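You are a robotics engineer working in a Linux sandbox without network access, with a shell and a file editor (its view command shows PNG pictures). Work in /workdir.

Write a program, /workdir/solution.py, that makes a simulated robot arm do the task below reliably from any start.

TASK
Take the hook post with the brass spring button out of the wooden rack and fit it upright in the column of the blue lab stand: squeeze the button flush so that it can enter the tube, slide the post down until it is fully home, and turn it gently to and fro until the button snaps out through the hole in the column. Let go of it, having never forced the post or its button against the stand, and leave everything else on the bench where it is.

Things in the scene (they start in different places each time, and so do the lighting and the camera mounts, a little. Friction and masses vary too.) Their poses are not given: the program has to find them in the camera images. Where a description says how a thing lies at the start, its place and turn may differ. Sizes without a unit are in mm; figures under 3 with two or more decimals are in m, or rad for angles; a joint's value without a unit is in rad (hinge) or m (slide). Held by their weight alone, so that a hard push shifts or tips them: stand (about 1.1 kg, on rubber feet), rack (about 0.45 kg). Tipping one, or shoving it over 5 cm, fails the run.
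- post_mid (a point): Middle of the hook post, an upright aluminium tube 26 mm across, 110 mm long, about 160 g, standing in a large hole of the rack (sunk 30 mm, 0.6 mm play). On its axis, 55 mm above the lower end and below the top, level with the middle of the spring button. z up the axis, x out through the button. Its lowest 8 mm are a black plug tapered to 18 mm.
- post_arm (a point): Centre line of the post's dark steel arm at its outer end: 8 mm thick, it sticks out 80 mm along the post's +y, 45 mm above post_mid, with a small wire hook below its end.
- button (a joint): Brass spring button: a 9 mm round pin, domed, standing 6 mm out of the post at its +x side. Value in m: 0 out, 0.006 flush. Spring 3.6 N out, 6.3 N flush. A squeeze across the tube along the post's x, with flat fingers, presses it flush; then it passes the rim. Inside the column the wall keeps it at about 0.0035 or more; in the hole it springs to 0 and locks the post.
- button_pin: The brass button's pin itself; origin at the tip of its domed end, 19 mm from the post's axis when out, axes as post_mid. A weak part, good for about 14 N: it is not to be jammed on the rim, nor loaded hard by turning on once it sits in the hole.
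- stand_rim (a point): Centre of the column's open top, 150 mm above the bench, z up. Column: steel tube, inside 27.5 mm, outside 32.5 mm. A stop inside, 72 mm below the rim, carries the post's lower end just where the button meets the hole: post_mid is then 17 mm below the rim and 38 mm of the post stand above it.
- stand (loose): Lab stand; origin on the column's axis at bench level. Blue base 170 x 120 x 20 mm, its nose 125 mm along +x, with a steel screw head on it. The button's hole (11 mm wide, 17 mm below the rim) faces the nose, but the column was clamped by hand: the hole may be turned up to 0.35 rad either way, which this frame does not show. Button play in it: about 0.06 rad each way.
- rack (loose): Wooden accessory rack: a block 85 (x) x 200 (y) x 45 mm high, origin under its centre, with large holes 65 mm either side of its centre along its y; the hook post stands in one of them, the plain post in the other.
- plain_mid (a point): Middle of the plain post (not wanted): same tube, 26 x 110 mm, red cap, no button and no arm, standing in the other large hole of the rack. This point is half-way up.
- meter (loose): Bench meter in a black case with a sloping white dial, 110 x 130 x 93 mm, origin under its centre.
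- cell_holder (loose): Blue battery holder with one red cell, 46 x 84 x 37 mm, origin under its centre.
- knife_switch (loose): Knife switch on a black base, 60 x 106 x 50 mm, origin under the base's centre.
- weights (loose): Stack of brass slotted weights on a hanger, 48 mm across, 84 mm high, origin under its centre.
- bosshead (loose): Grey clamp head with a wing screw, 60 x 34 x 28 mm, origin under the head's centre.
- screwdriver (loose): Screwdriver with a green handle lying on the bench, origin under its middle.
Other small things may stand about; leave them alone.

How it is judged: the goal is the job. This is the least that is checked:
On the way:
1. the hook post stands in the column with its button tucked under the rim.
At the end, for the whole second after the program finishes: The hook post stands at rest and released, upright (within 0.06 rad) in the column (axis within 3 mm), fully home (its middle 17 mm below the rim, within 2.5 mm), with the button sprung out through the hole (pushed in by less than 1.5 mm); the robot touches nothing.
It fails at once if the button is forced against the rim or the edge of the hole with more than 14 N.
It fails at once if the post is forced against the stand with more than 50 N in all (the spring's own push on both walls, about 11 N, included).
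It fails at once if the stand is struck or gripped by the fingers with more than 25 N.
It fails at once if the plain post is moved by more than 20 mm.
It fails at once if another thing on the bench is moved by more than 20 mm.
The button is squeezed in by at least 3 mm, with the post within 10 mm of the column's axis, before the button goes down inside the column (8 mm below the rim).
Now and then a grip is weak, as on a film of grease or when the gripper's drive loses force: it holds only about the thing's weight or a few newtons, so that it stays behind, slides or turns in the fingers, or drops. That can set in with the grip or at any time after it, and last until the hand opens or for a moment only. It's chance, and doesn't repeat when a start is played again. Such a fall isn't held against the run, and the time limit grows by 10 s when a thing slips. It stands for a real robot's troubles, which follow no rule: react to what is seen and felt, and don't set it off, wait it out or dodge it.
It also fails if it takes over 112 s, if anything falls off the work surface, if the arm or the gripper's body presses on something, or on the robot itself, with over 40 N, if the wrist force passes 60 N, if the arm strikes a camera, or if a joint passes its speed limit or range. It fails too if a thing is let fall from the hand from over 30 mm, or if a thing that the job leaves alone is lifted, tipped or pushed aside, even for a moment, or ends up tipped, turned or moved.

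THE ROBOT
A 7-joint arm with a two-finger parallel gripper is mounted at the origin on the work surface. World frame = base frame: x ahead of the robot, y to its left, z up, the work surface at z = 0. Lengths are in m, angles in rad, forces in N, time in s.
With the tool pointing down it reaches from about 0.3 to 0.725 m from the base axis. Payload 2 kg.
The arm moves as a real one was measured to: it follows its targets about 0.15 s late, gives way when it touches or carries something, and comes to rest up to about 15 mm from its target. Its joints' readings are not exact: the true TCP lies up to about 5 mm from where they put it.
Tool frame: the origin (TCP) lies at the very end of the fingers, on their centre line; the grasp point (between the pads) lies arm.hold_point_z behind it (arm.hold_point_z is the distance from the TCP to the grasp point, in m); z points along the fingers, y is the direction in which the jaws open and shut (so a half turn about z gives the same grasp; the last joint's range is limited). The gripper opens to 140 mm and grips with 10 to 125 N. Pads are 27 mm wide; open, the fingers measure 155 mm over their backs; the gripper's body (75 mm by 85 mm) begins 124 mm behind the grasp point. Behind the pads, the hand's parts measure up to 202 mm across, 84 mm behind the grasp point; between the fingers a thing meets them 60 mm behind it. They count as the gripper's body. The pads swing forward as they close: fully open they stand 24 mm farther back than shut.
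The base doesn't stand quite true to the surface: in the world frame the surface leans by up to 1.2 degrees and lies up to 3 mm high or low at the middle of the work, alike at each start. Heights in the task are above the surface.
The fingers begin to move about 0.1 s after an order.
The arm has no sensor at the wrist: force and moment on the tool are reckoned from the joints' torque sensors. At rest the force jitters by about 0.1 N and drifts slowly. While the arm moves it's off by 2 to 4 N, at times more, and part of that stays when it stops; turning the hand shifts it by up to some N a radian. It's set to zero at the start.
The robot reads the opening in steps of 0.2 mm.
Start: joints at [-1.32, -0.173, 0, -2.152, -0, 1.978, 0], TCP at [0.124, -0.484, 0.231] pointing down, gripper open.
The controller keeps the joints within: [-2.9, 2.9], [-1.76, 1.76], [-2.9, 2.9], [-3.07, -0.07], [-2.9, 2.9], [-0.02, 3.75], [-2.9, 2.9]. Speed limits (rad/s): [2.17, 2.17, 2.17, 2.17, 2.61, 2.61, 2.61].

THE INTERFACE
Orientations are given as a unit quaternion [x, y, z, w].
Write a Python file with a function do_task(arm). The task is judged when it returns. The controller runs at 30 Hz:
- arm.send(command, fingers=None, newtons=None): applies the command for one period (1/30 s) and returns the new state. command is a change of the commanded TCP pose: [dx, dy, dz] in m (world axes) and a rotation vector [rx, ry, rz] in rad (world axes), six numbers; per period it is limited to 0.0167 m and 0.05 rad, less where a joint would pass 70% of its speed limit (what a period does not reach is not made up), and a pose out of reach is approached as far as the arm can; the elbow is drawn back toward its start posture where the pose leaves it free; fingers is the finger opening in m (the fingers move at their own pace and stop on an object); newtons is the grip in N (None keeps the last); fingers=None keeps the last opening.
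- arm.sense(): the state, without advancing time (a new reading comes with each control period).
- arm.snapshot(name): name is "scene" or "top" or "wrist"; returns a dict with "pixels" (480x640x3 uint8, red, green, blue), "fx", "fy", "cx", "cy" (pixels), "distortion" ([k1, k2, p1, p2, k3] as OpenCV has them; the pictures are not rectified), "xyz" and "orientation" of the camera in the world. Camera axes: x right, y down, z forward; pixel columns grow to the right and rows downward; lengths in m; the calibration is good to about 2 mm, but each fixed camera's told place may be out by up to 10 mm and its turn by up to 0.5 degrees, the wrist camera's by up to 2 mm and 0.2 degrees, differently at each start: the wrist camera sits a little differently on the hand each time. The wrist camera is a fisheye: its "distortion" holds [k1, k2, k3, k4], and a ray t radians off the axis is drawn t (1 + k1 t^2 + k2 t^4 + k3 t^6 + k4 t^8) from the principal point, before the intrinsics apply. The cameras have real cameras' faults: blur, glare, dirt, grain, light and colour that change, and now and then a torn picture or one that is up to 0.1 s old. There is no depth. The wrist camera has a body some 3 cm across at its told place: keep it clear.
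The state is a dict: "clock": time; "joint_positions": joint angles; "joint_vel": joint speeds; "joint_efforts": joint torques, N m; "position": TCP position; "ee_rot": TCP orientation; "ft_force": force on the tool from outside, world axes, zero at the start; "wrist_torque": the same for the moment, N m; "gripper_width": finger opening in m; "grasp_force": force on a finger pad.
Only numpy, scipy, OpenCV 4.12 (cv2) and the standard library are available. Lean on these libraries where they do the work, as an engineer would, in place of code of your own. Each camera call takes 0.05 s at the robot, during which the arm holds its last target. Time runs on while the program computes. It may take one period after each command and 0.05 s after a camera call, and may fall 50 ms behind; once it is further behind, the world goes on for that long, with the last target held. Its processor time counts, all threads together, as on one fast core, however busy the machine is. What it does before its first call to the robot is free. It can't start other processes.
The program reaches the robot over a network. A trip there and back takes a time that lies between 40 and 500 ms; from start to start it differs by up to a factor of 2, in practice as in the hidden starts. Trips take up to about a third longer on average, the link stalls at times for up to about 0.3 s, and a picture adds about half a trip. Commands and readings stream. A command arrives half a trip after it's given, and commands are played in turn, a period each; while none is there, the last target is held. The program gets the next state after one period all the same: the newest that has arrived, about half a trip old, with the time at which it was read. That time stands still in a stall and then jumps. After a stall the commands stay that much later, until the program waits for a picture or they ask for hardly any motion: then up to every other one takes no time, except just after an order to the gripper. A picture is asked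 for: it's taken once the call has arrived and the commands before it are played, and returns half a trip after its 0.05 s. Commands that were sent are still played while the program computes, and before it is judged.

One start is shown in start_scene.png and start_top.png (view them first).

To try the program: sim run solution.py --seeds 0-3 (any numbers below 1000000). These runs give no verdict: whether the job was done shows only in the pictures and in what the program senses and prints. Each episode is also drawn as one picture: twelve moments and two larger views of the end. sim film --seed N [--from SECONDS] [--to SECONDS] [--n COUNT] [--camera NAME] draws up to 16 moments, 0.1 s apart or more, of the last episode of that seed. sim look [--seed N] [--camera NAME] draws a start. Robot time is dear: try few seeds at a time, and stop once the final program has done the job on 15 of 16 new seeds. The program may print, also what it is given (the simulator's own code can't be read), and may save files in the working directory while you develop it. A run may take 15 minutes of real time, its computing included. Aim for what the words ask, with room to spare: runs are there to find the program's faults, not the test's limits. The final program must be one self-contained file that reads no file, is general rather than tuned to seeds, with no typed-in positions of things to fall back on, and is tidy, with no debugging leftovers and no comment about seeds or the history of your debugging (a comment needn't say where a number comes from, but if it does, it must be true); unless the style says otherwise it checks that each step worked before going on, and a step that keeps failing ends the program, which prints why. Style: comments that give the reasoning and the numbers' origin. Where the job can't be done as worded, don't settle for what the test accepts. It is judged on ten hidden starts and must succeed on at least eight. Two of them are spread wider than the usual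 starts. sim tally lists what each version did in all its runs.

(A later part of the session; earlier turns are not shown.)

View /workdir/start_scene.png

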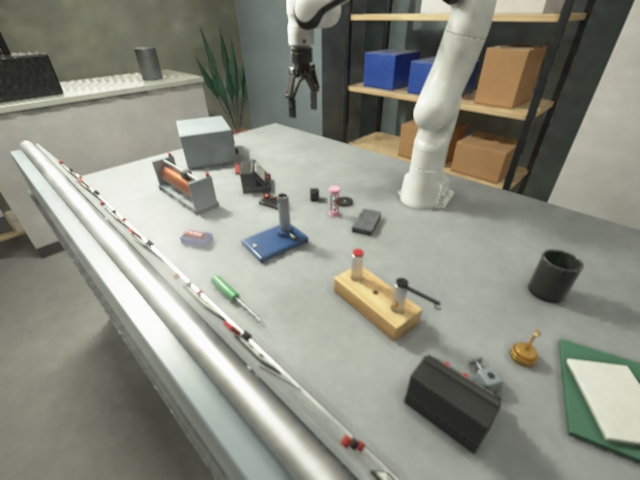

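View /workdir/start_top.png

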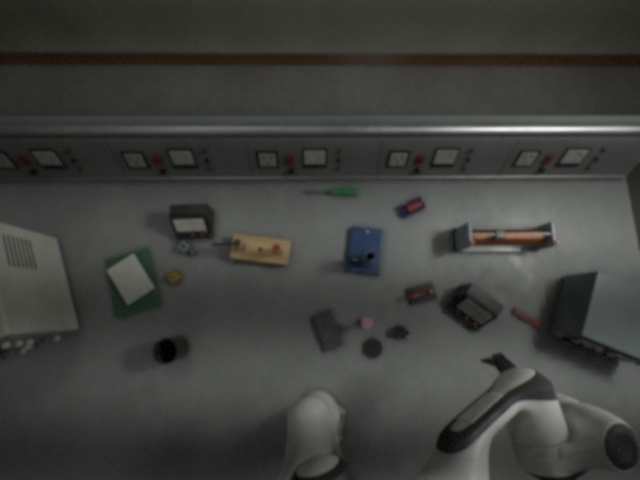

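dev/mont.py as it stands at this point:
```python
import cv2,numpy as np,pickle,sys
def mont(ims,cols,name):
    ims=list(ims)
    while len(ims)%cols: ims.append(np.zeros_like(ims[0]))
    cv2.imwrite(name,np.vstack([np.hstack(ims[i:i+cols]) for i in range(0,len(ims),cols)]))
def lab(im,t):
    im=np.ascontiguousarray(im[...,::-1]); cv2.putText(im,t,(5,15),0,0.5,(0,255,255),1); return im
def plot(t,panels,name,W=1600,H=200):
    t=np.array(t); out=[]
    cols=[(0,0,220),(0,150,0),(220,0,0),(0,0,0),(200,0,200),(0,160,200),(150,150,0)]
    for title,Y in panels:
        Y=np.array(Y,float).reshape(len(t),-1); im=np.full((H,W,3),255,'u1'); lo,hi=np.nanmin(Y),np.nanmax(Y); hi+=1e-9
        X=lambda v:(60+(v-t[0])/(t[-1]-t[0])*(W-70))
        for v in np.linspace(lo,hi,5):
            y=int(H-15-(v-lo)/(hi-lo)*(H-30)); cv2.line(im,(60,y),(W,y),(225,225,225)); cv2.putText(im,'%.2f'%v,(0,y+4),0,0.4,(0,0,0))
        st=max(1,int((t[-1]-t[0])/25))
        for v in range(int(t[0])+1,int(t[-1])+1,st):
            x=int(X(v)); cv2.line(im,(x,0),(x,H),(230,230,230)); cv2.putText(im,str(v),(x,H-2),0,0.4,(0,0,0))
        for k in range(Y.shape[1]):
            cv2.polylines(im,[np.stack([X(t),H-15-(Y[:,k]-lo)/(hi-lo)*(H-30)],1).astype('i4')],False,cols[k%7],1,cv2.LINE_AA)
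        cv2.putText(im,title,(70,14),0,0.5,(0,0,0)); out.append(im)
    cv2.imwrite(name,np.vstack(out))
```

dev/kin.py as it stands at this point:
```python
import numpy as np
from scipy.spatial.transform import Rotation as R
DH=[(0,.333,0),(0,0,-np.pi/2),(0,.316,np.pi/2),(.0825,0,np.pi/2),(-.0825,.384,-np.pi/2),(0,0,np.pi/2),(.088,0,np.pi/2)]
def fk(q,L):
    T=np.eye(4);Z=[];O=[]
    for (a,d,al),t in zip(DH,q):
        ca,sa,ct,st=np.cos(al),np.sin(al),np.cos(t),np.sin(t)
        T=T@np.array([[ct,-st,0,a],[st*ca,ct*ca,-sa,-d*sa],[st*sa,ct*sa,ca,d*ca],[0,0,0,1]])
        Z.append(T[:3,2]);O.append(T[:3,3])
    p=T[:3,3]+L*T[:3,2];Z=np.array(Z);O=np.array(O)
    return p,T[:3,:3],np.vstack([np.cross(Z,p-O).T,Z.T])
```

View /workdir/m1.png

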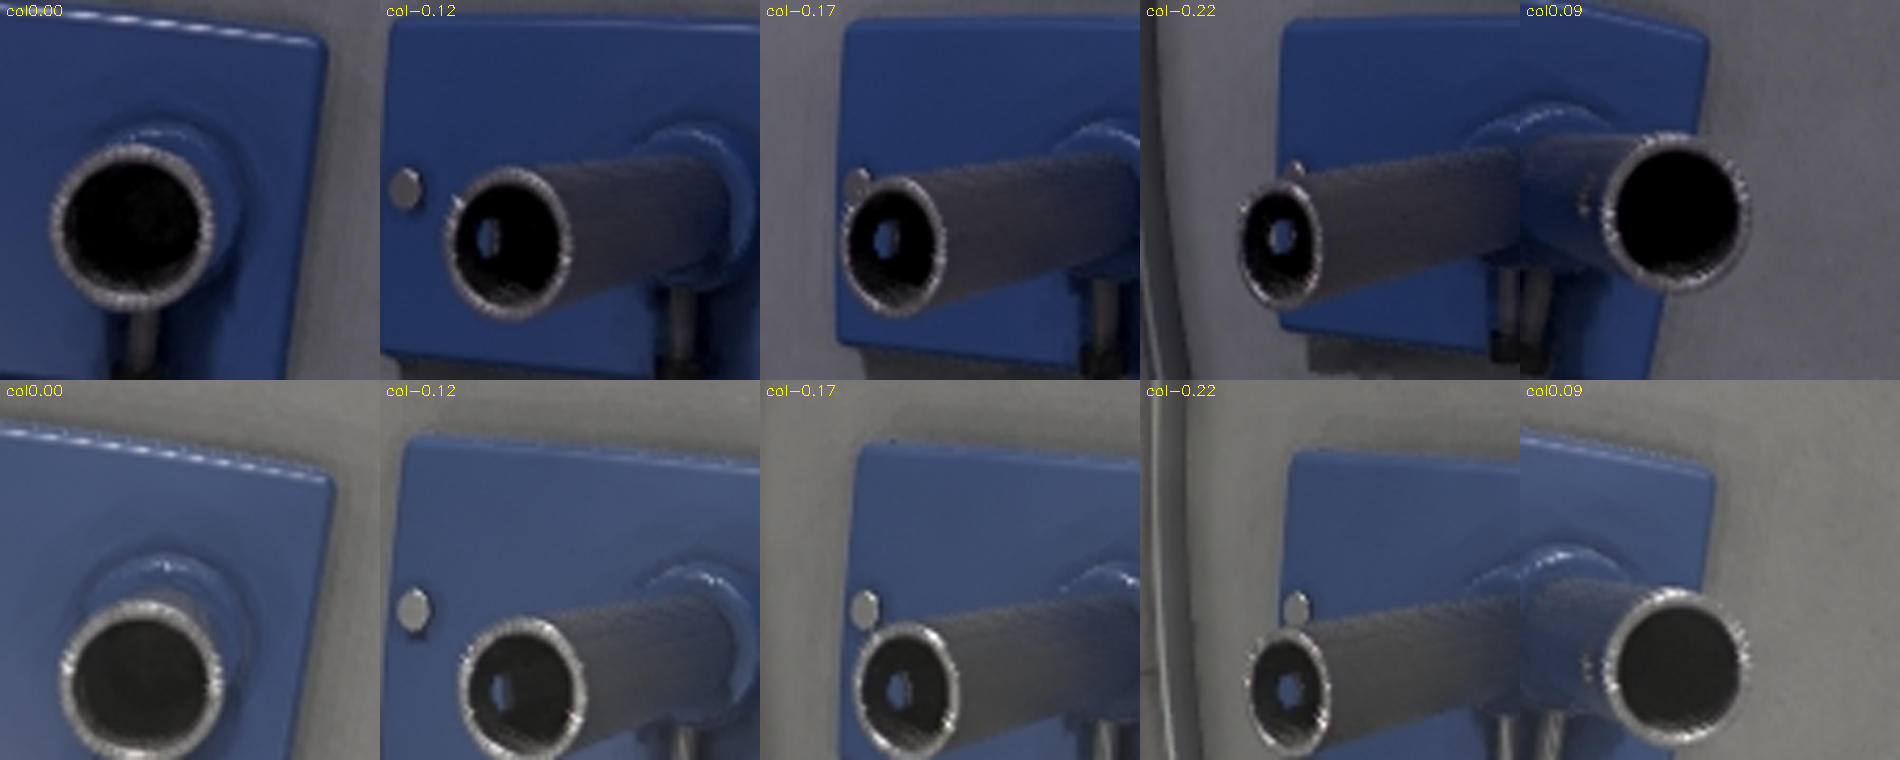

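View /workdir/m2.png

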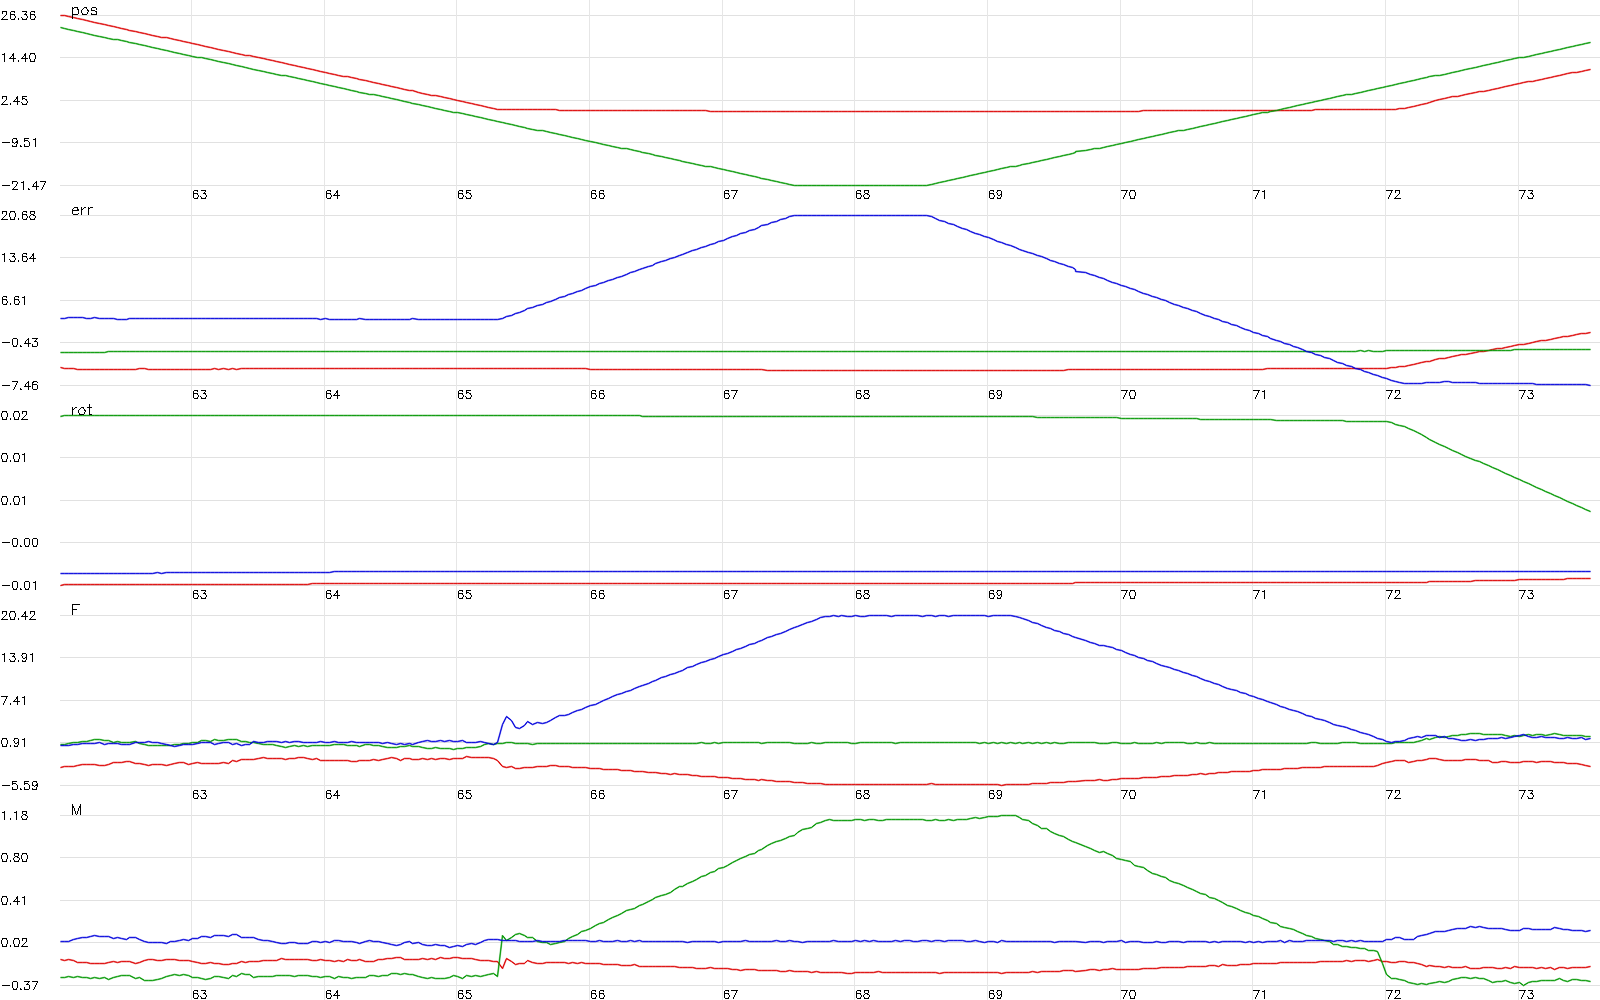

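```bash
cd /workdir; cat > dev/id3.py <<'EOF'
import sys,glob; sys.path.insert(0,'dev')
from mont import *
from kin import *
from scipy.signal import savgol_filter as sg
np.set_printoptions(precision=3,suppress=True,linewidth=150)
L=0.350866
q0=np.array([-1.32, -0.173, 0, -2.152, -0, 1.978, 0])
def load(f,k=0.025,W=np.array([0,0,1,0,0,0,0])):
  log,sn=pickle.load(open(f,'rb'))
  t=np.array([x[0]['clock'] for x in log]); q=np.array([x[0]['joint_positions'] for x in log]); qd=np.array([x[0]['joint_vel'] for x in log])
  qc=q[0].copy(); Q=[]
  for s,tp,tq in log:
    for it in range(2):
        p,M,J=fk(qc,L); e=np.r_[tp-p,(R.from_quat(tq)*R.from_matrix(M).inv()).as_rotvec()]
        Ji=np.linalg.pinv(J); qc=qc+Ji@e+(k*(np.eye(7)-Ji@J)@((q0-qc)*W) if it==0 else 0)
    Q.append(qc)
  Q=np.array(Q); Js=np.array([fk(x,L)[2] for x in q])
  TP=np.array([x[1] for x in log]); TR=R.from_quat([x[2] for x in log]); P=np.array([x[0]['position'] for x in log]); RR=R.from_quat([x[0]['ee_rot'] for x in log])
  return log,t,q,qd,Q,Js,TP,TR,P,RR
if __name__=='__main__':
 for f in sorted(glob.glob('data/ex2*')):
  log,t,q,qd,Q,Js,TP,TR,P,RR=load(f)
  qd=sg(q,7,2,deriv=1,delta=1/30,axis=0)
  for d in (6,):
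   i=np.where((t>20)&(t<58))[0]
   e=Q[i-d]-q[i]; ex=np.c_[TP[i-d]-P[i],(TR[i-d]*RR[i].inv()).as_rotvec()]; J=Js[i]; v=np.einsum('nij,nj->ni',J,qd[i])
   for j in range(7):
    m=(np.abs(qd[i,j])>0.004)
    A=np.c_[e[:,j],(J[:,:3,j]*ex[:,:3]).sum(1),(J[:,3:,j]*ex[:,3:]).sum(1),qd[i,j],(J[:,:3,j]*v[:,:3]).sum(1),(J[:,3:,j]*v[:,3:]).sum(1),np.ones(len(i))][m]
    y=np.sign(qd[i,j])[m]; c=np.linalg.lstsq(A,y,rcond=None)[0]; print(d,j+1,m.sum(),c,np.std(A@c-y).round(2))
  tau=np.array([x[0]['joint_efforts'] for x in log]); i=np.where((t>66.5)&(t<71))[0]
  dz=TP[i-6,2]-P[i,2]
  print('dtau/dz',np.polyfit(dz,tau[i],1)[0],'dq/dz',np.polyfit(dz,Q[i-6]-q[i],1)[0],'Jz',Js[i[0]][2],Js[i[0]][0])
EOF
python3 dev/id3.py
```

```text
6 1 577 [  31.592 -122.541    4.051    2.918   97.31    -4.324   -0.232] 0.32
6 2 853 [ 48.2   435.003  -1.372  -8.684 -42.075   1.716   0.765] 0.11
6 3 528 [ 23.23  -45.541   9.882  56.091  20.886  -2.756   0.187] 0.3
6 4 860 [-16.346 684.109 -85.89   -3.468 -69.196   6.53    0.021] 0.11
6 5 651 [24.198 93.578 26.029  1.133 -3.236 -5.208  0.191] 0.05
6 6 647 [ 19.681 177.332   8.221  -2.474  -5.759  -2.862  -0.171] 0.03
6 7 709 [19.822 -0.    28.608 -3.061 -0.    -4.929 -0.142] 0.04
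dtau/dz [   0.742 -499.967    3.043  284.303    1.89    10.866    0.861] dq/dz [ 0.002 -1.905 -0.002  0.006  0.002 -1.935 -0.001] Jz [ 0.    -0.608 -0.001  0.398 -0.001  0.08   0.   ] [-0.013 -0.333 -0.015  0.583 -0.006  0.353 -0.   ]
6 1 657 [  15.187 -238.059    2.474    7.852   85.579   -3.764   -0.134] 0.27
6 2 858 [ 35.824 322.571   8.68   -9.286 -42.452   2.68    0.67 ] 0.17
6 3 514 [ 1.046 34.668 18.154 19.628 76.418 -8.141  0.237] 0.24
6 4 869 [  0.204 419.463 -55.637  -4.112 -31.296   5.672   0.127] 0.17
6 5 633 [  8.091 293.387  24.999   9.927 -56.03  -10.082   0.136] 0.11
6 6 686 [ 30.8   315.92  -13.154  -4.122 -33.747   0.425  -0.093] 0.05
6 7 697 [19.05  -0.    28.425 -3.31   0.    -5.041 -0.143] 0.07
dtau/dz [   3.058 -498.458    2.26   284.74    -1.699   11.859    0.418] dq/dz [ 0.006 -1.815 -0.006  0.029  0.005 -1.878 -0.003] Jz [ 0.    -0.631 -0.002  0.406 -0.002  0.08  -0.   ] [-0.024 -0.333 -0.028  0.57  -0.01   0.352  0.   ]
```

```bash
cd /workdir; cat > dev/id4.py <<'EOF'
from id3 import *
from scipy.optimize import least_squares
D=[]
for f in sorted(glob.glob('data/ex*')):
  log,t,q,qd,Q,Js,TP,TR,P,RR=load(f)
  qd=sg(q,7,2,deriv=1,delta=1/30,axis=0)
  i=np.where((t>20)&(t<58))[0] if 'ex2' in f else np.where((t>51)&(t<67))[0]
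  D.append((t[i],Q[i-6]-q[i],Js[i],qd[i],RR[i].as_matrix()[:,:,2]))
def shift(J,z,l):
    J=J.copy(); J[:,:3]+=np.cross(J[:,3:].transpose(0,2,1),(-l*z)[:,None]).transpose(0,2,1); return J
def tau(p,d):
    t,e,J,qd,z=d; J=shift(J,z,p[0]); Kx=np.array([750]*3+[p[1]]*3); ee=e-p[9]*qd
    return p[2:9]*ee+np.einsum('nij,ni->nj',J,Kx*np.einsum('nij,nj->ni',J,ee))
def res(p,show=False):
    r=[]
    for d in D[1:]:
        T=tau(p,d); o=[]
        for j in (1,3,4,5,6):
            m=np.abs(d[3][:,j])>0.004; A=np.c_[np.sign(d[3][m,j]),np.ones(m.sum()),d[3][m,j]]; c=np.linalg.lstsq(A,T[m,j],rcond=None)[0]; r.append((A@c-T[m,j])/abs(c[0])); o.append(np.r_[c,r[-1].std()])
        if show: print(np.array(o).T)
    return np.concatenate(r)
p0=np.array([.244,15,40,30,50,25,35,25,10,0.05])
res(p0,True); s=least_squares(lambda p:np.r_[res(p),0.3*(p-p0)/p0],p0,loss='soft_l1',f_scale=.1,x_scale=p0); print(s.x); res(s.x,True)
d=D[1]; T=tau(p0,d)
plot(d[0],[('j%d'%(j+1),np.c_[T[:,j],np.clip(d[3][:,j]/0.01,-1,1)*.5]) for j in range(7)],'m1.png',H=170)
EOF
python3 dev/id4.py
```

View /workdir/m1.png

```text
[[ 1.476  0.88   0.811  0.944  0.529]
 [-1.161  0.272 -0.14   0.203  0.073]
 [ 8.405  7.061  2.655  1.692  1.927]
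 [ 0.182  0.251  0.106  0.055  0.066]]
[[ 1.622  0.903  0.803  0.939  0.531]
 [-1.209  0.266 -0.139  0.197  0.073]
 [10.081  6.034  1.766  1.961  2.422]
 [ 0.294  0.276  0.169  0.074  0.091]]
[ 0.29  17.832 40.    30.499 50.    36.33  14.109 14.227 22.8    0.111]
[[ 1.565  1.168  0.495  0.698  0.889]
 [-1.286  0.207 -0.096  0.206  0.143]
 [ 9.31   4.538  0.023  0.839  1.86 ]
 [ 0.143  0.081  0.068  0.046  0.046]]
[[ 1.69   1.188  0.491  0.693  0.888]
 [-1.331  0.203 -0.083  0.202  0.146]
 [11.249  4.094 -0.032  0.98   2.827]
 [ 0.227  0.17   0.135  0.078  0.076]]
```

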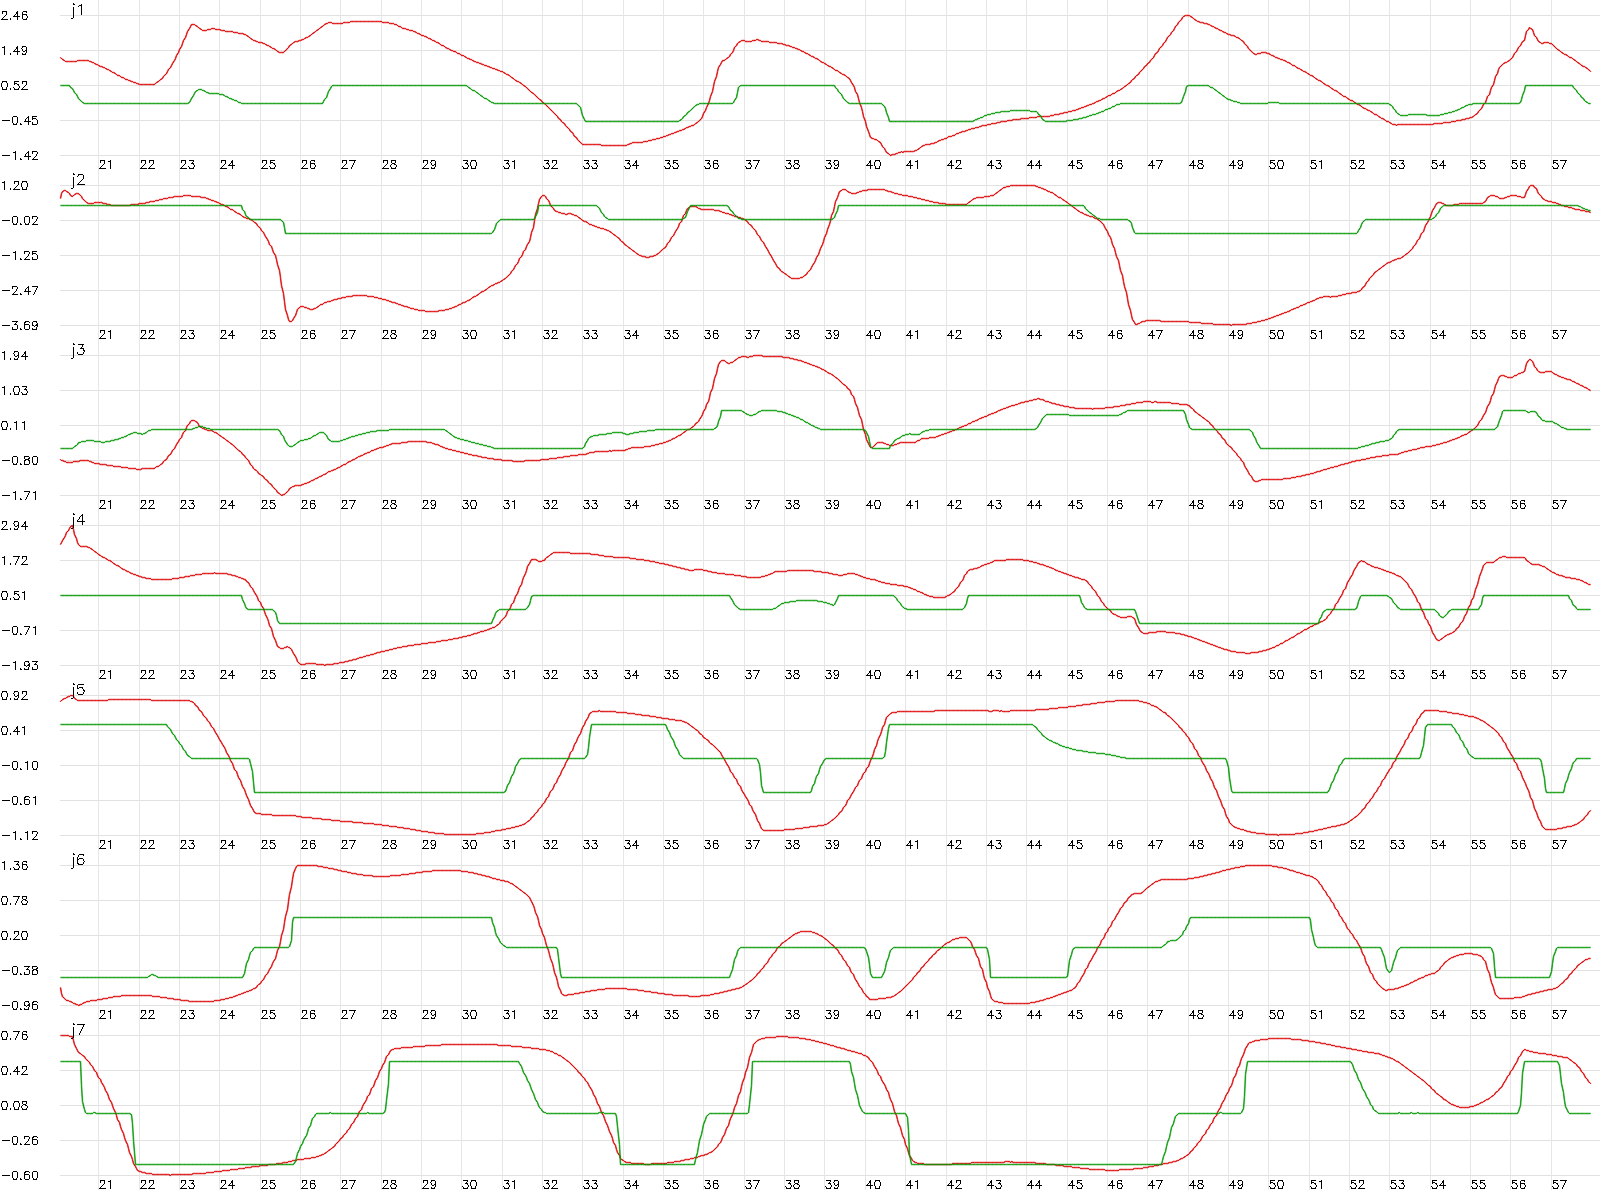

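```bash
cd /workdir; cat > dev/id5.py <<'EOF'
from id3 import *
def shift(J,z,l):
    J=J.copy(); J[:,:3]+=np.cross(J[:,3:].transpose(0,2,1),(-l*z)[:,None]).transpose(0,2,1); return J
Kq=np.array([40,30,50,25,35,25,10.]);Kx=np.array([750]*3+[15]*3)
for k in (0.02,0.025,0.03):
 rows=[[] for j in range(7)]
 for f in sorted(glob.glob('data/ex*')):
  log,t,q,qd,Q,Js,TP,TR,P,RR=load(f,k)
  qd=sg(q,7,2,deriv=1,delta=1/30,axis=0); qdd=sg(q,11,3,deriv=2,delta=1/30,axis=0)
  tq=np.array([x[0]['joint_efforts'] for x in log]); d=7 if '320' in f else 6
  i=np.where((t>1)&(t<64))[0]; i=i[i>8]; i=i[(np.abs(qdd[i]).max(1)<.15)&(np.abs(t[i]-t[i-d]-d/30)<.02)&(np.abs(qd[i]).max(1)<.15)]
  J=shift(Js[i],RR[i].as_matrix()[:,:,2],.244); e=Q[i-d]-q[i]
  T=Kq*e+np.einsum('nij,ni->nj',J,Kx*np.einsum('nij,nj->ni',J,e)); V=Kq*qd[i]+np.einsum('nij,ni->nj',J,Kx*np.einsum('nij,nj->ni',J,qd[i]))
  for j in range(7):
    m=np.abs(qd[i,j])>.003; s=np.sign(qd[i,j]); rows[j].append(np.c_[T[:,j],s,np.ones(len(i)),qd[i,j],V[:,j]][m])
 for j in range(7):
  A=np.vstack(rows[j]); c=np.linalg.lstsq(A[:,1:],A[:,0],rcond=None)[0]; print(k,j+1,len(A),c,np.std(A[:,1:]@c-A[:,0]).round(2))
EOF
python3 dev/id5.py; rm pics/look*; for s in $(seq 6 29); do sim look --seed $s --camera top; done | tail -1; python3 -c "
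import sys,glob; sys.path.insert(0,'dev')
from mont import *
fs=sorted(glob.glob('pics/look_*'),key=lambda f:int(f.split('_')[1][:-4]))
mont([lab(cv2.resize(cv2.imread(f)[150:350,130:490,::-1],None,fx=1.3,fy=1.3),str(6+i)) for i,f in enumerate(fs)],4,'m1.png')"
```

View /workdir/m1.png

```text
0.02 1 1343 [  0.968   0.334 -34.372   0.222] 0.44
0.02 2 1754 [ 1.192 -1.132  8.593  0.107] 0.34
0.02 3 1206 [  0.755   0.17  -38.689   0.174] 0.59
0.02 4 1681 [0.946 0.256 3.393 0.096] 0.14
0.02 5 1121 [ 0.836 -0.155  0.015  0.069] 0.1
0.02 6 1444 [0.974 0.183 0.387 0.11 ] 0.09
0.02 7 1356 [ 0.494  0.077 -0.368  0.198] 0.03
0.025 1 1343 [  0.948   0.397 -14.211   0.164] 0.41
0.025 2 1754 [ 1.192 -1.131  8.591  0.107] 0.34
0.025 3 1206 [  0.626   0.121 -12.841   0.155] 0.5
0.025 4 1681 [0.947 0.255 3.387 0.096] 0.14
0.025 5 1121 [ 0.835 -0.152  0.295  0.064] 0.1
0.025 6 1444 [0.974 0.183 0.388 0.11 ] 0.09
0.025 7 1356 [ 0.496  0.076 -0.383  0.197] 0.03
0.03 1 1343 [0.931 0.435 1.976 0.118] 0.43
0.03 2 1754 [ 1.192 -1.13   8.609  0.106] 0.34
0.03 3 1206 [0.527 0.102 8.08  0.137] 0.53
0.03 4 1681 [0.947 0.253 3.389 0.096] 0.14
0.03 5 1121 [ 0.832 -0.151  0.537  0.059] 0.1
0.03 6 1444 [0.974 0.182 0.39  0.11 ] 0.09
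0.03 7 1356 [ 0.498  0.075 -0.405  0.196] 0.03
picture: /workdir/pics/look_37.png
```

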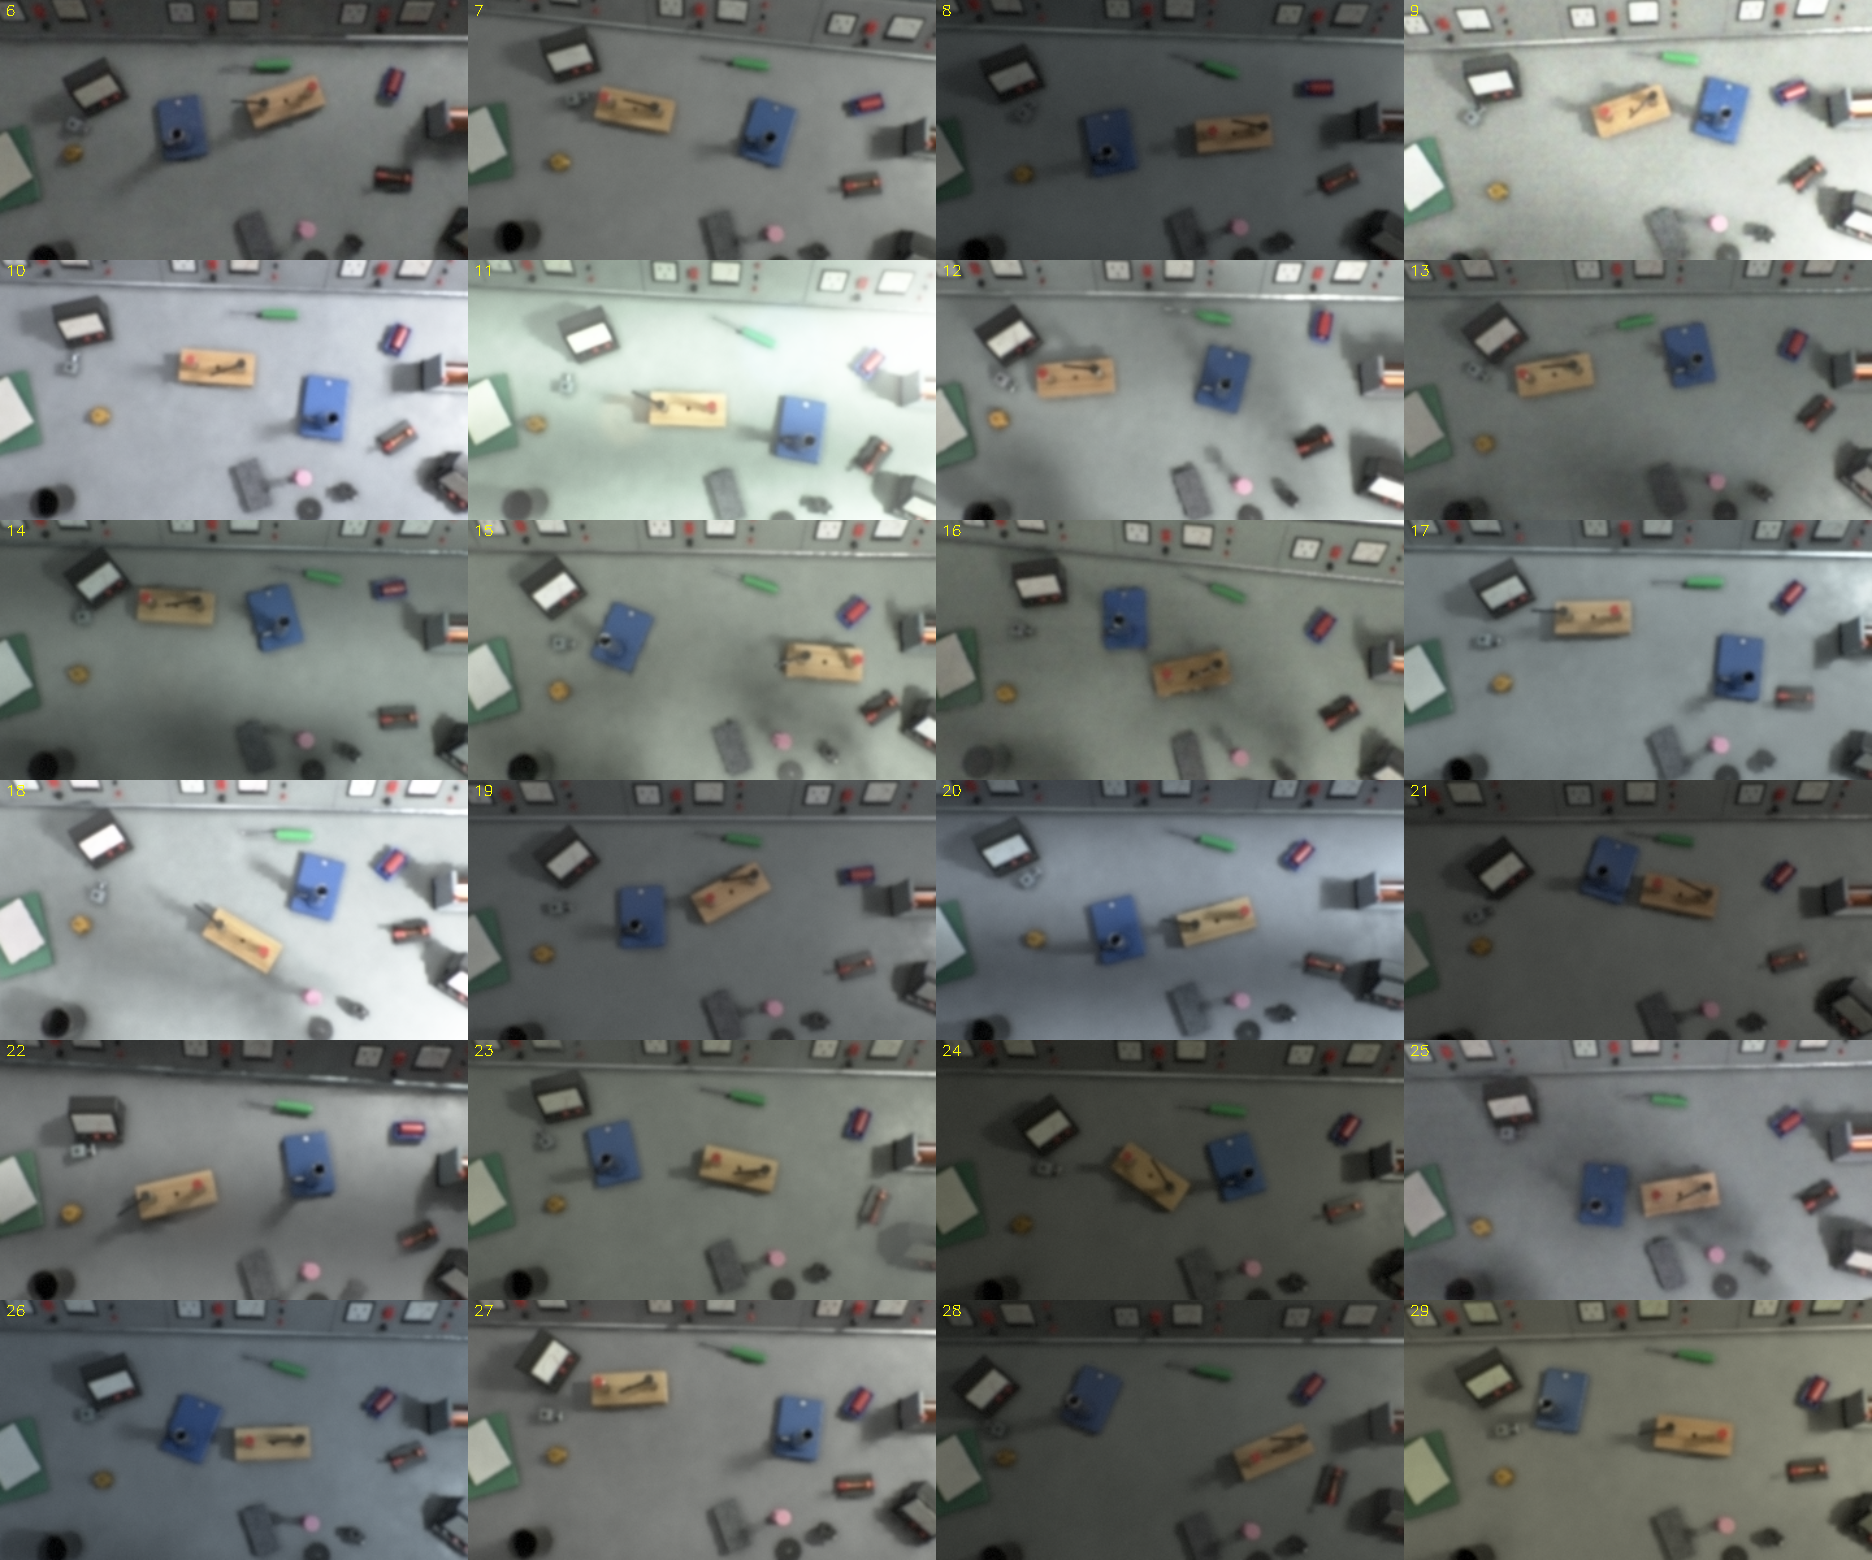

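```bash
cd /workdir; cat > dev/p1_head.py <<'EOF'
import cv2
import numpy as np
from scipy.optimize import least_squares
from scipy.spatial.transform import Rotation

cv2.setNumThreads(1)

POST_RADIUS = 0.013
POST_HALF = 0.055
ARM_LENGTH = 0.080
ARM_DROP = 0.010
POST_TOP_IN_RACK = 0.125
RACK_SIZE, RACK_HEIGHT = (0.085, 0.200), 0.045
BASE_SIZE, BASE_HEIGHT = (0.170, 0.120), 0.020
BASE_AHEAD = 0.040
RIM_HEIGHT = 0.150
BORE_RADIUS, COLUMN_RADIUS = 0.01375, 0.01625
HOLE_DEPTH = 0.017
UP = np.array([0.0, 0.0, 1.0])

def heading(angle):
    angle = np.asarray(angle, float)
    return np.stack([np.cos(angle), np.sin(angle), np.zeros_like(angle)], -1)

def wrap(angle):
    return (angle + np.pi) % (2 * np.pi) - np.pi

class Picture:
    def __init__(self, shot, fisheye):
        self.pixels = shot["pixels"].astype(np.float32)
        self.origin = np.array(shot["xyz"], float)
        self.turn = Rotation.from_quat(shot["orientation"]).as_matrix()
        self.matrix = np.array([[shot["fx"], 0, shot["cx"]], [0, shot["fy"], shot["cy"]], [0, 0, 1.0]])
        self.distortion = np.array(shot["distortion"], float)
        self.lens = cv2.fisheye if fisheye else cv2

    def sample(self, points):
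        local = (points.reshape(1, -1, 3) - self.origin) @ self.turn
        zero = np.zeros(3)
        where = self.lens.projectPoints(local, zero, zero, self.matrix, self.distortion)[0]
        where = where.reshape(*points.shape[:2], 2).astype(np.float32)
        return cv2.remap(self.pixels, where, None, cv2.INTER_LINEAR, borderMode=cv2.BORDER_REPLICATE)

    def plan(self, centre, half, step):
        ticks = np.arange(-round(half / step), round(half / step) + 1) * step
        grid = centre + np.stack(np.meshgrid(ticks, ticks, [0.0], indexing="ij"), -1)[:, :, 0]
        return self.sample(grid), grid

    def slide(self, point, height):
        ray = point - self.origin
        return self.origin + ray * (height - self.origin[2]) / ray[2]

def brightness(colours):
    return np.log(colours.mean(-1) + 8.0)

def tints(colours):
    logs = np.log(colours + 8.0)
    logs -= np.median((logs - logs[..., 1:2]).reshape(-1, 3), 0)
    return logs[..., 0], logs[..., 1], logs[..., 2]

def blueness(colours):
    red, _, blue = tints(colours)
    return np.clip((blue - red) / 0.4, 0, 1)

def woodness(colours):
    red, green, blue = tints(colours)
    return np.clip(np.minimum((red - blue) / 0.3, (green - blue) / 0.12), 0, 1) * (red > green - 0.03)

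def best_match(field, grid, shape, reach, yaws):
    step = grid[1, 0, 0] - grid[0, 0, 0]
    ticks = np.arange(-round(reach / step), round(reach / step) + 1) * step
    x, y = np.meshgrid(ticks, ticks, indexing="ij")
    best = (-np.inf, None, None)
    for yaw in yaws:
        c, s = np.cos(yaw), np.sin(yaw)
        inside, around = shape(c * x + s * y, c * y - s * x)
        kernel = (inside / inside.sum() - around / around.sum()).astype(np.float32)
        scores = cv2.filter2D(field, -1, kernel, borderType=cv2.BORDER_REPLICATE)
        cell = np.unravel_index(scores.argmax(), scores.shape)
        if scores[cell] > best[0]:
            best = (scores[cell], grid[cell], yaw)
    return best

def find_block(picture, colour, size, centre, half):
    def shape(x, y):
        out = np.maximum(abs(x) - size[0] / 2, abs(y) - size[1] / 2)
        return out < 0, (out > 0.004) & (out < 0.020)
    view, grid = picture.plan(centre, half, 0.005)
    return best_match(colour(view), grid, shape, 0.135, np.linspace(-np.pi / 2, np.pi / 2, 30, endpoint=False))

def peak(profiles, ticks):
    k = np.clip(profiles.argmax(1), 1, len(ticks) - 2)
    before, at, after = (profiles[np.arange(len(k)), k + d] for d in (-1, 0, 1))
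    shift = np.clip(0.5 * (before - after) / np.minimum(before - 2 * at + after, -1e-9), -1, 1)
    return ticks[k] + shift * (ticks[1] - ticks[0]), at

def fit_dark_disc(picture, centre, radius, angles=np.linspace(0, 2 * np.pi, 72, endpoint=False)):
    rays = heading(angles)
    for span in (0.004, 0.0025):
        ticks = radius + np.arange(-span, span, 0.00025)
        light = brightness(picture.sample(centre + rays[:, None] * ticks[:, None]))
        slope = np.gradient(cv2.GaussianBlur(light, (0, 0), 1.5, sigmaY=0.7), axis=1)
        found, strength = peak(slope, ticks)
        edge = (rays * found[:, None])[:, :2]
        fit = least_squares(lambda c: 1e3 * (np.linalg.norm(edge - c[:2], axis=1) - radius - c[2]), np.zeros(3), loss="cauchy", f_scale=0.25, x_scale=1e-3)
        centre = centre + [*fit.x[:2], 0]
    return centre, radius + fit.x[2], np.mean(abs(fit.fun) < 0.5)

def find_rim(picture, guess, half):
    def shape(x, y):
        r = np.hypot(x, y)
        return (r > BORE_RADIUS) & (r < COLUMN_RADIUS), (r > 0.007) & (r < BORE_RADIUS - 0.001)
    view, grid = picture.plan(guess, half, 0.001)
    score, centre, _ = best_match(brightness(view), grid, shape, 0.018, [0.0])
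    return score, fit_dark_disc(picture, centre, BORE_RADIUS)

def triangulate(sightings):
    across = []
    for picture, point in sightings:
        ray = (point - picture.origin) / np.linalg.norm(point - picture.origin)
        across.append(np.eye(3) - np.outer(ray, ray))
    return np.linalg.solve(sum(across), sum(a @ p for a, (_, p) in zip(across, sightings)))

def find_hole(picture, rim, nose):
    angles = nose + np.arange(-0.95, 0.951, 0.01)
    depths = HOLE_DEPTH + np.arange(-0.005, 0.0051, 0.0005)
    wall = rim + heading(angles) * (BORE_RADIUS + COLUMN_RADIUS) / 2 - depths[:, None, None] * UP
    return picture.sample(wall), angles

def find_post(picture, guess, half):
    def shape(x, y):
        cap = np.hypot(x, y) - POST_RADIUS
        arm = np.hypot(x, y - np.clip(y, 0, 0.075)) - 0.004
        out = np.minimum(cap, arm)
        return out < -0.0005, (out > 0.002) & (out < 0.008)
    view, grid = picture.plan(guess, half, 0.002)
    return best_match(-brightness(view), grid, shape, 0.09, np.linspace(-np.pi, np.pi, 72, endpoint=False))

def fit_arm(picture, top, yaw):
    along = np.arange(0.025, 0.0701, 0.003)
    across = np.arange(-0.016, 0.0161, 0.0004)
    points = top - ARM_DROP * UP + along[:, None, None] * heading(yaw + np.pi / 2) + across[:, None] * heading(yaw)
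    slope = np.gradient(cv2.GaussianBlur(brightness(picture.sample(points)), (0, 0), 1.5, sigmaY=0.1), axis=1)
    middle, strength = peak(slope[:, 20:] - slope[:, :-20], across[10:-10])
    fit = least_squares(lambda c: 1e3 * (middle - c[0] - c[1] * along), [np.median(middle), 0], loss="cauchy", f_scale=0.4, x_scale=[1e-3, 0.02])
    return yaw - np.arctan(fit.x[1]), fit.x[0], np.mean(abs(fit.fun) < 0.7)
EOF
cat > dev/t1.py <<'EOF'
import sys,glob,time; sys.path.insert(0,'dev')
from mont import *
from p1_head import *
np.set_printoptions(precision=4,suppress=True,linewidth=150)
ims=[]
for f in sorted(glob.glob('data/ex*')):
  log,sn=pickle.load(open(f,'rb')); print(f)
  top=Picture(sn[0][2],False); t0=time.process_time()
  st=find_block(top,blueness,BASE_SIZE,np.array([.55,0,BASE_HEIGHT]),.45); rk=find_block(top,woodness,RACK_SIZE,np.array([.55,0,RACK_HEIGHT]),.45); print(st,rk,time.process_time()-t0)
  S=[]
  for tag,n,s,_ in sn[3:]:
    if n!='wrist': continue
    p=Picture(s,True); t0=time.process_time()
    if tag[:3] in('col','sta'):
        b=find_block(p,blueness,BASE_SIZE,st[1],.25)
        g=b[1]-BASE_AHEAD*heading(b[2]); g[2]=RIM_HEIGHT
        r=find_rim(p,g,.06); print(tag,b,r,round(time.process_time()-t0,3)); S.append((p,r[1][0]))
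        if len(S)>1: print('    tri',triangulate([S[0],S[-1]]))
        if tag[:4]=='col-':
            im,a=find_hole(p,p.slide(r[1][0],triangulate([S[0],S[-1]])[2]),b[2]); ims.append(lab(cv2.resize(np.clip(im*2.5,0,255).astype('u1'),None,fx=5,fy=8),tag))
    elif tag[:4]=='rack':
        g=rk[1].copy(); g[2]=.125
        sc,c,y=find_post(p,g,.16); d=fit_dark_disc(p,c,POST_RADIUS); print(tag,sc,c,y,d,fit_arm(p,d[0],y),round(time.process_time()-t0,3))
mont(ims,2,'m1.png')
EOF
python3 dev/t1.py
```

View /workdir/m1.png

```text
data/ex1_0.pkl
(np.float32(0.7919634), array([ 0.615, -0.1  ,  0.02 ]), np.float64(0.1047197551196597)) (np.float32(0.6825512), array([0.53 , 0.22 , 0.045]), np.float64(-0.10471975511965992)) 0.09907067799999991
rack_hi 0.74603045 [0.524 0.156 0.125] 0.2617993877991496 (array([0.5242, 0.1563, 0.125 ]), np.float64(0.01232145224605397), np.float64(0.8333333333333334)) (np.float64(0.26617805516520215), np.float64(-0.0002329352247489733), np.float64(1.0)) 0.119
rack_lo 0.75621057 [0.524 0.158 0.125] 0.2617993877991496 (array([0.523 , 0.1579, 0.125 ]), np.float64(0.012405195229537333), np.float64(0.8611111111111112)) (np.float64(0.26807513146989853), np.float64(-0.00025623237485070035), np.float64(1.0)) 0.119
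rack_lo2 0.67641526 [0.52  0.158 0.125] 0.2617993877991496 (array([0.5213, 0.1562, 0.125 ]), np.float64(0.012689579912103321), np.float64(0.8055555555555556)) (np.float64(0.26883163643205693), np.float64(-0.0003378382449163735), np.float64(1.0)) 0.122
rack_lo3 0.64552057 [0.526 0.16  0.125] 0.2617993877991496 (array([0.5249, 0.1587, 0.125 ]), np.float64(0.01265195470774562), np.float64(0.9166666666666666)) (np.float64(0.2681066123307016), np.float64(-0.00043594468267995235), np.float64(1.0)) 0.124
rack_y0 0.7810672 [0.638 0.08  0.125] 0.6981317007977319 (array([0.6355, 0.0806, 0.125 ]), np.float64(0.013483346430569036), np.float64(0.5)) (np.float64(0.8757623357802531), np.float64(0.007711839231502291), np.float64(0.75)) 0.121
rack_ym 0.7356475 [0.4   0.16  0.125] -0.8726646259971647 (array([0.4011, 0.1613, 0.125 ]), np.float64(0.014310370817851487), np.float64(0.6388888888888888)) (np.float64(-0.695319346059071), np.float64(0.0062534369905430254), np.float64(0.6875)) 0.123
stand_hi (np.float32(0.8604291), array([ 0.61, -0.11,  0.02]), np.float64(0.1047197551196597)) (np.float32(1.6157787), (array([ 0.5732, -0.1099,  0.15  ]), np.float64(0.012992834435229013), np.float64(0.8333333333333334))) 0.034
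stand_lo (np.float32(0.8563752), array([ 0.61, -0.11,  0.02]), np.float64(0.1047197551196597)) (np.float32(1.593838), (array([ 0.573 , -0.1079,  0.15  ]), np.float64(0.013138904371377599), np.float64(0.8611111111111112))) 0.034
    tri [ 0.5748 -0.1139  0.1701]
stand_lo2 (np.float32(0.86632156), array([ 0.61, -0.11,  0.02]), np.float64(0.1047197551196597)) (np.float32(1.5750629), (array([ 0.571 , -0.1084,  0.15  ]), np.float64(0.012995956013616085), np.float64(0.8472222222222222))) 0.035
    tri [ 0.5724 -0.1109  0.1545]
stand_lo3 (np.float32(0.8283435), array([ 0.615, -0.105,  0.02 ]), np.float64(0.1047197551196597)) (np.float32(1.5029211), (array([ 0.5751, -0.108 ,  0.15  ]), np.float64(0.013236824052798217), np.float64(0.7916666666666666))) 0.036
    tri [ 0.5731 -0.1077  0.1386]
stand_y0 (np.float32(0.83195317), array([ 0.615, -0.11 ,  0.02 ]), np.float64(0.1047197551196597)) (np.float32(1.6259826), (array([ 0.577 , -0.1088,  0.15  ]), np.float64(0.01310266471901685), np.float64(0.8611111111111112))) 0.036
    tri [ 0.5749 -0.1107  0.1601]
stand_ym (np.float32(0.84795594), array([ 0.615, -0.11 ,  0.02 ]), np.float64(0.1047197551196597)) (np.float32(1.8390007), (array([ 0.5771, -0.1117,  0.15  ]), np.float64(0.012823546421799214), np.float64(0.875))) 0.035
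    tri [ 0.5752 -0.1105  0.1547]
data/ex2_320.pkl
(np.float32(0.8272846), array([ 0.645, -0.2  ,  0.02 ]), np.float64(-0.10471975511965992)) (np.float32(0.64153725), array([0.58 , 0.225, 0.045]), np.float64(0.418879020478639)) 0.10706043100000007
rack 0.80416954 [0.616 0.171 0.125] 0.2617993877991496 (array([0.6177, 0.1697, 0.125 ]), np.float64(0.012449317980433777), np.float64(0.8472222222222222)) (np.float64(0.29821947203220045), np.float64(8.06515464864514e-05), np.float64(1.0)) 0.124
col0.00 (np.float32(0.8359512), array([ 0.65, -0.2 ,  0.02]), np.float64(-0.10471975511965992)) (np.float32(2.0201576), (array([ 0.6112, -0.1909,  0.15  ]), np.float64(0.013119159500210647), np.float64(0.8888888888888888))) 0.037
col-0.12 (np.float32(0.81219155), array([ 0.645, -0.195,  0.02 ]), np.float64(-0.10471975511965992)) (np.float32(1.9349184), (array([ 0.612 , -0.1886,  0.15  ]), np.float64(0.012797919493515511), np.float64(1.0))) 0.034
    tri [ 0.6111 -0.1898  0.1518]
col-0.17 (np.float32(0.7852003), array([ 0.645, -0.195,  0.02 ]), np.float64(-0.10471975511965992)) (np.float32(1.8679376), (array([ 0.6122, -0.1876,  0.15  ]), np.float64(0.012723618071353016), np.float64(0.875))) 0.033
    tri [ 0.6111 -0.1893  0.1516]
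col-0.22 (np.float32(0.77907103), array([ 0.64 , -0.195,  0.02 ]), np.float64(-0.10471975511965992)) (np.float32(1.7451074), (array([ 0.6121, -0.1869,  0.15  ]), np.float64(0.012589963825088436), np.float64(0.8333333333333334))) 0.034
    tri [ 0.6111 -0.189   0.1511]
col0.09 (np.float32(0.87137693), array([ 0.65, -0.2 ,  0.02]), np.float64(-0.10471975511965992)) (np.float32(2.1958272), (array([ 0.6104, -0.1933,  0.15  ]), np.float64(0.012938256394348155), np.float64(0.9166666666666666))) 0.034
    tri [ 0.6111 -0.1922  0.1521]
data/ex2_688.pkl
(np.float32(0.7417087), array([0.67 , 0.225, 0.02 ]), np.float64(-0.10471975511965992)) (np.float32(0.64342713), array([ 0.61 , -0.155,  0.045]), np.float64(-0.20943951023931962)) 0.09942879799999993
rack 0.7061065 [ 0.598 -0.225  0.125] -0.1745329251994332 (array([ 0.5958, -0.227 ,  0.125 ]), np.float64(0.01275389833814556), np.float64(0.8888888888888888)) (np.float64(-0.2042073180038483), np.float64(1.4705237281165608e-05), np.float64(0.8125)) 0.124
col0.00 (np.float32(0.810615), array([0.665, 0.225, 0.02 ]), np.float64(-0.10471975511965992)) (np.float32(1.0914418), (array([0.6285, 0.2315, 0.15  ]), np.float64(0.013234942639584675), np.float64(0.8888888888888888))) 0.036
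col-0.12 (np.float32(0.7842675), array([0.665, 0.225, 0.02 ]), np.float64(-0.10471975511965992)) (np.float32(1.1194159), (array([0.628 , 0.2344, 0.15  ]), np.float64(0.013087988438240425), np.float64(0.9305555555555556))) 0.035
    tri [0.6285 0.233  0.149 ]
col-0.17 (np.float32(0.7374632), array([0.665, 0.225, 0.02 ]), np.float64(-0.10471975511965992)) (np.float32(1.062208), (array([0.628 , 0.2357, 0.15  ]), np.float64(0.013041340874200218), np.float64(0.8472222222222222))) 0.035
    tri [0.6285 0.2337 0.1493]
col-0.22 (np.float32(0.74287444), array([0.66, 0.23, 0.02]), np.float64(-0.10471975511965992)) (np.float32(0.98825496), (array([0.6284, 0.2369, 0.15  ]), np.float64(0.012949287182075352), np.float64(0.75))) 0.034
    tri [0.6284 0.2342 0.1498]
col0.09 (np.float32(0.83466035), array([0.665, 0.22 , 0.02 ]), np.float64(-0.10471975511965992)) (np.float32(1.0875541), (array([0.6286, 0.2289, 0.15  ]), np.float64(0.013179294725891794), np.float64(0.9305555555555556))) 0.034
    tri [0.6285 0.2302 0.15  ]
```

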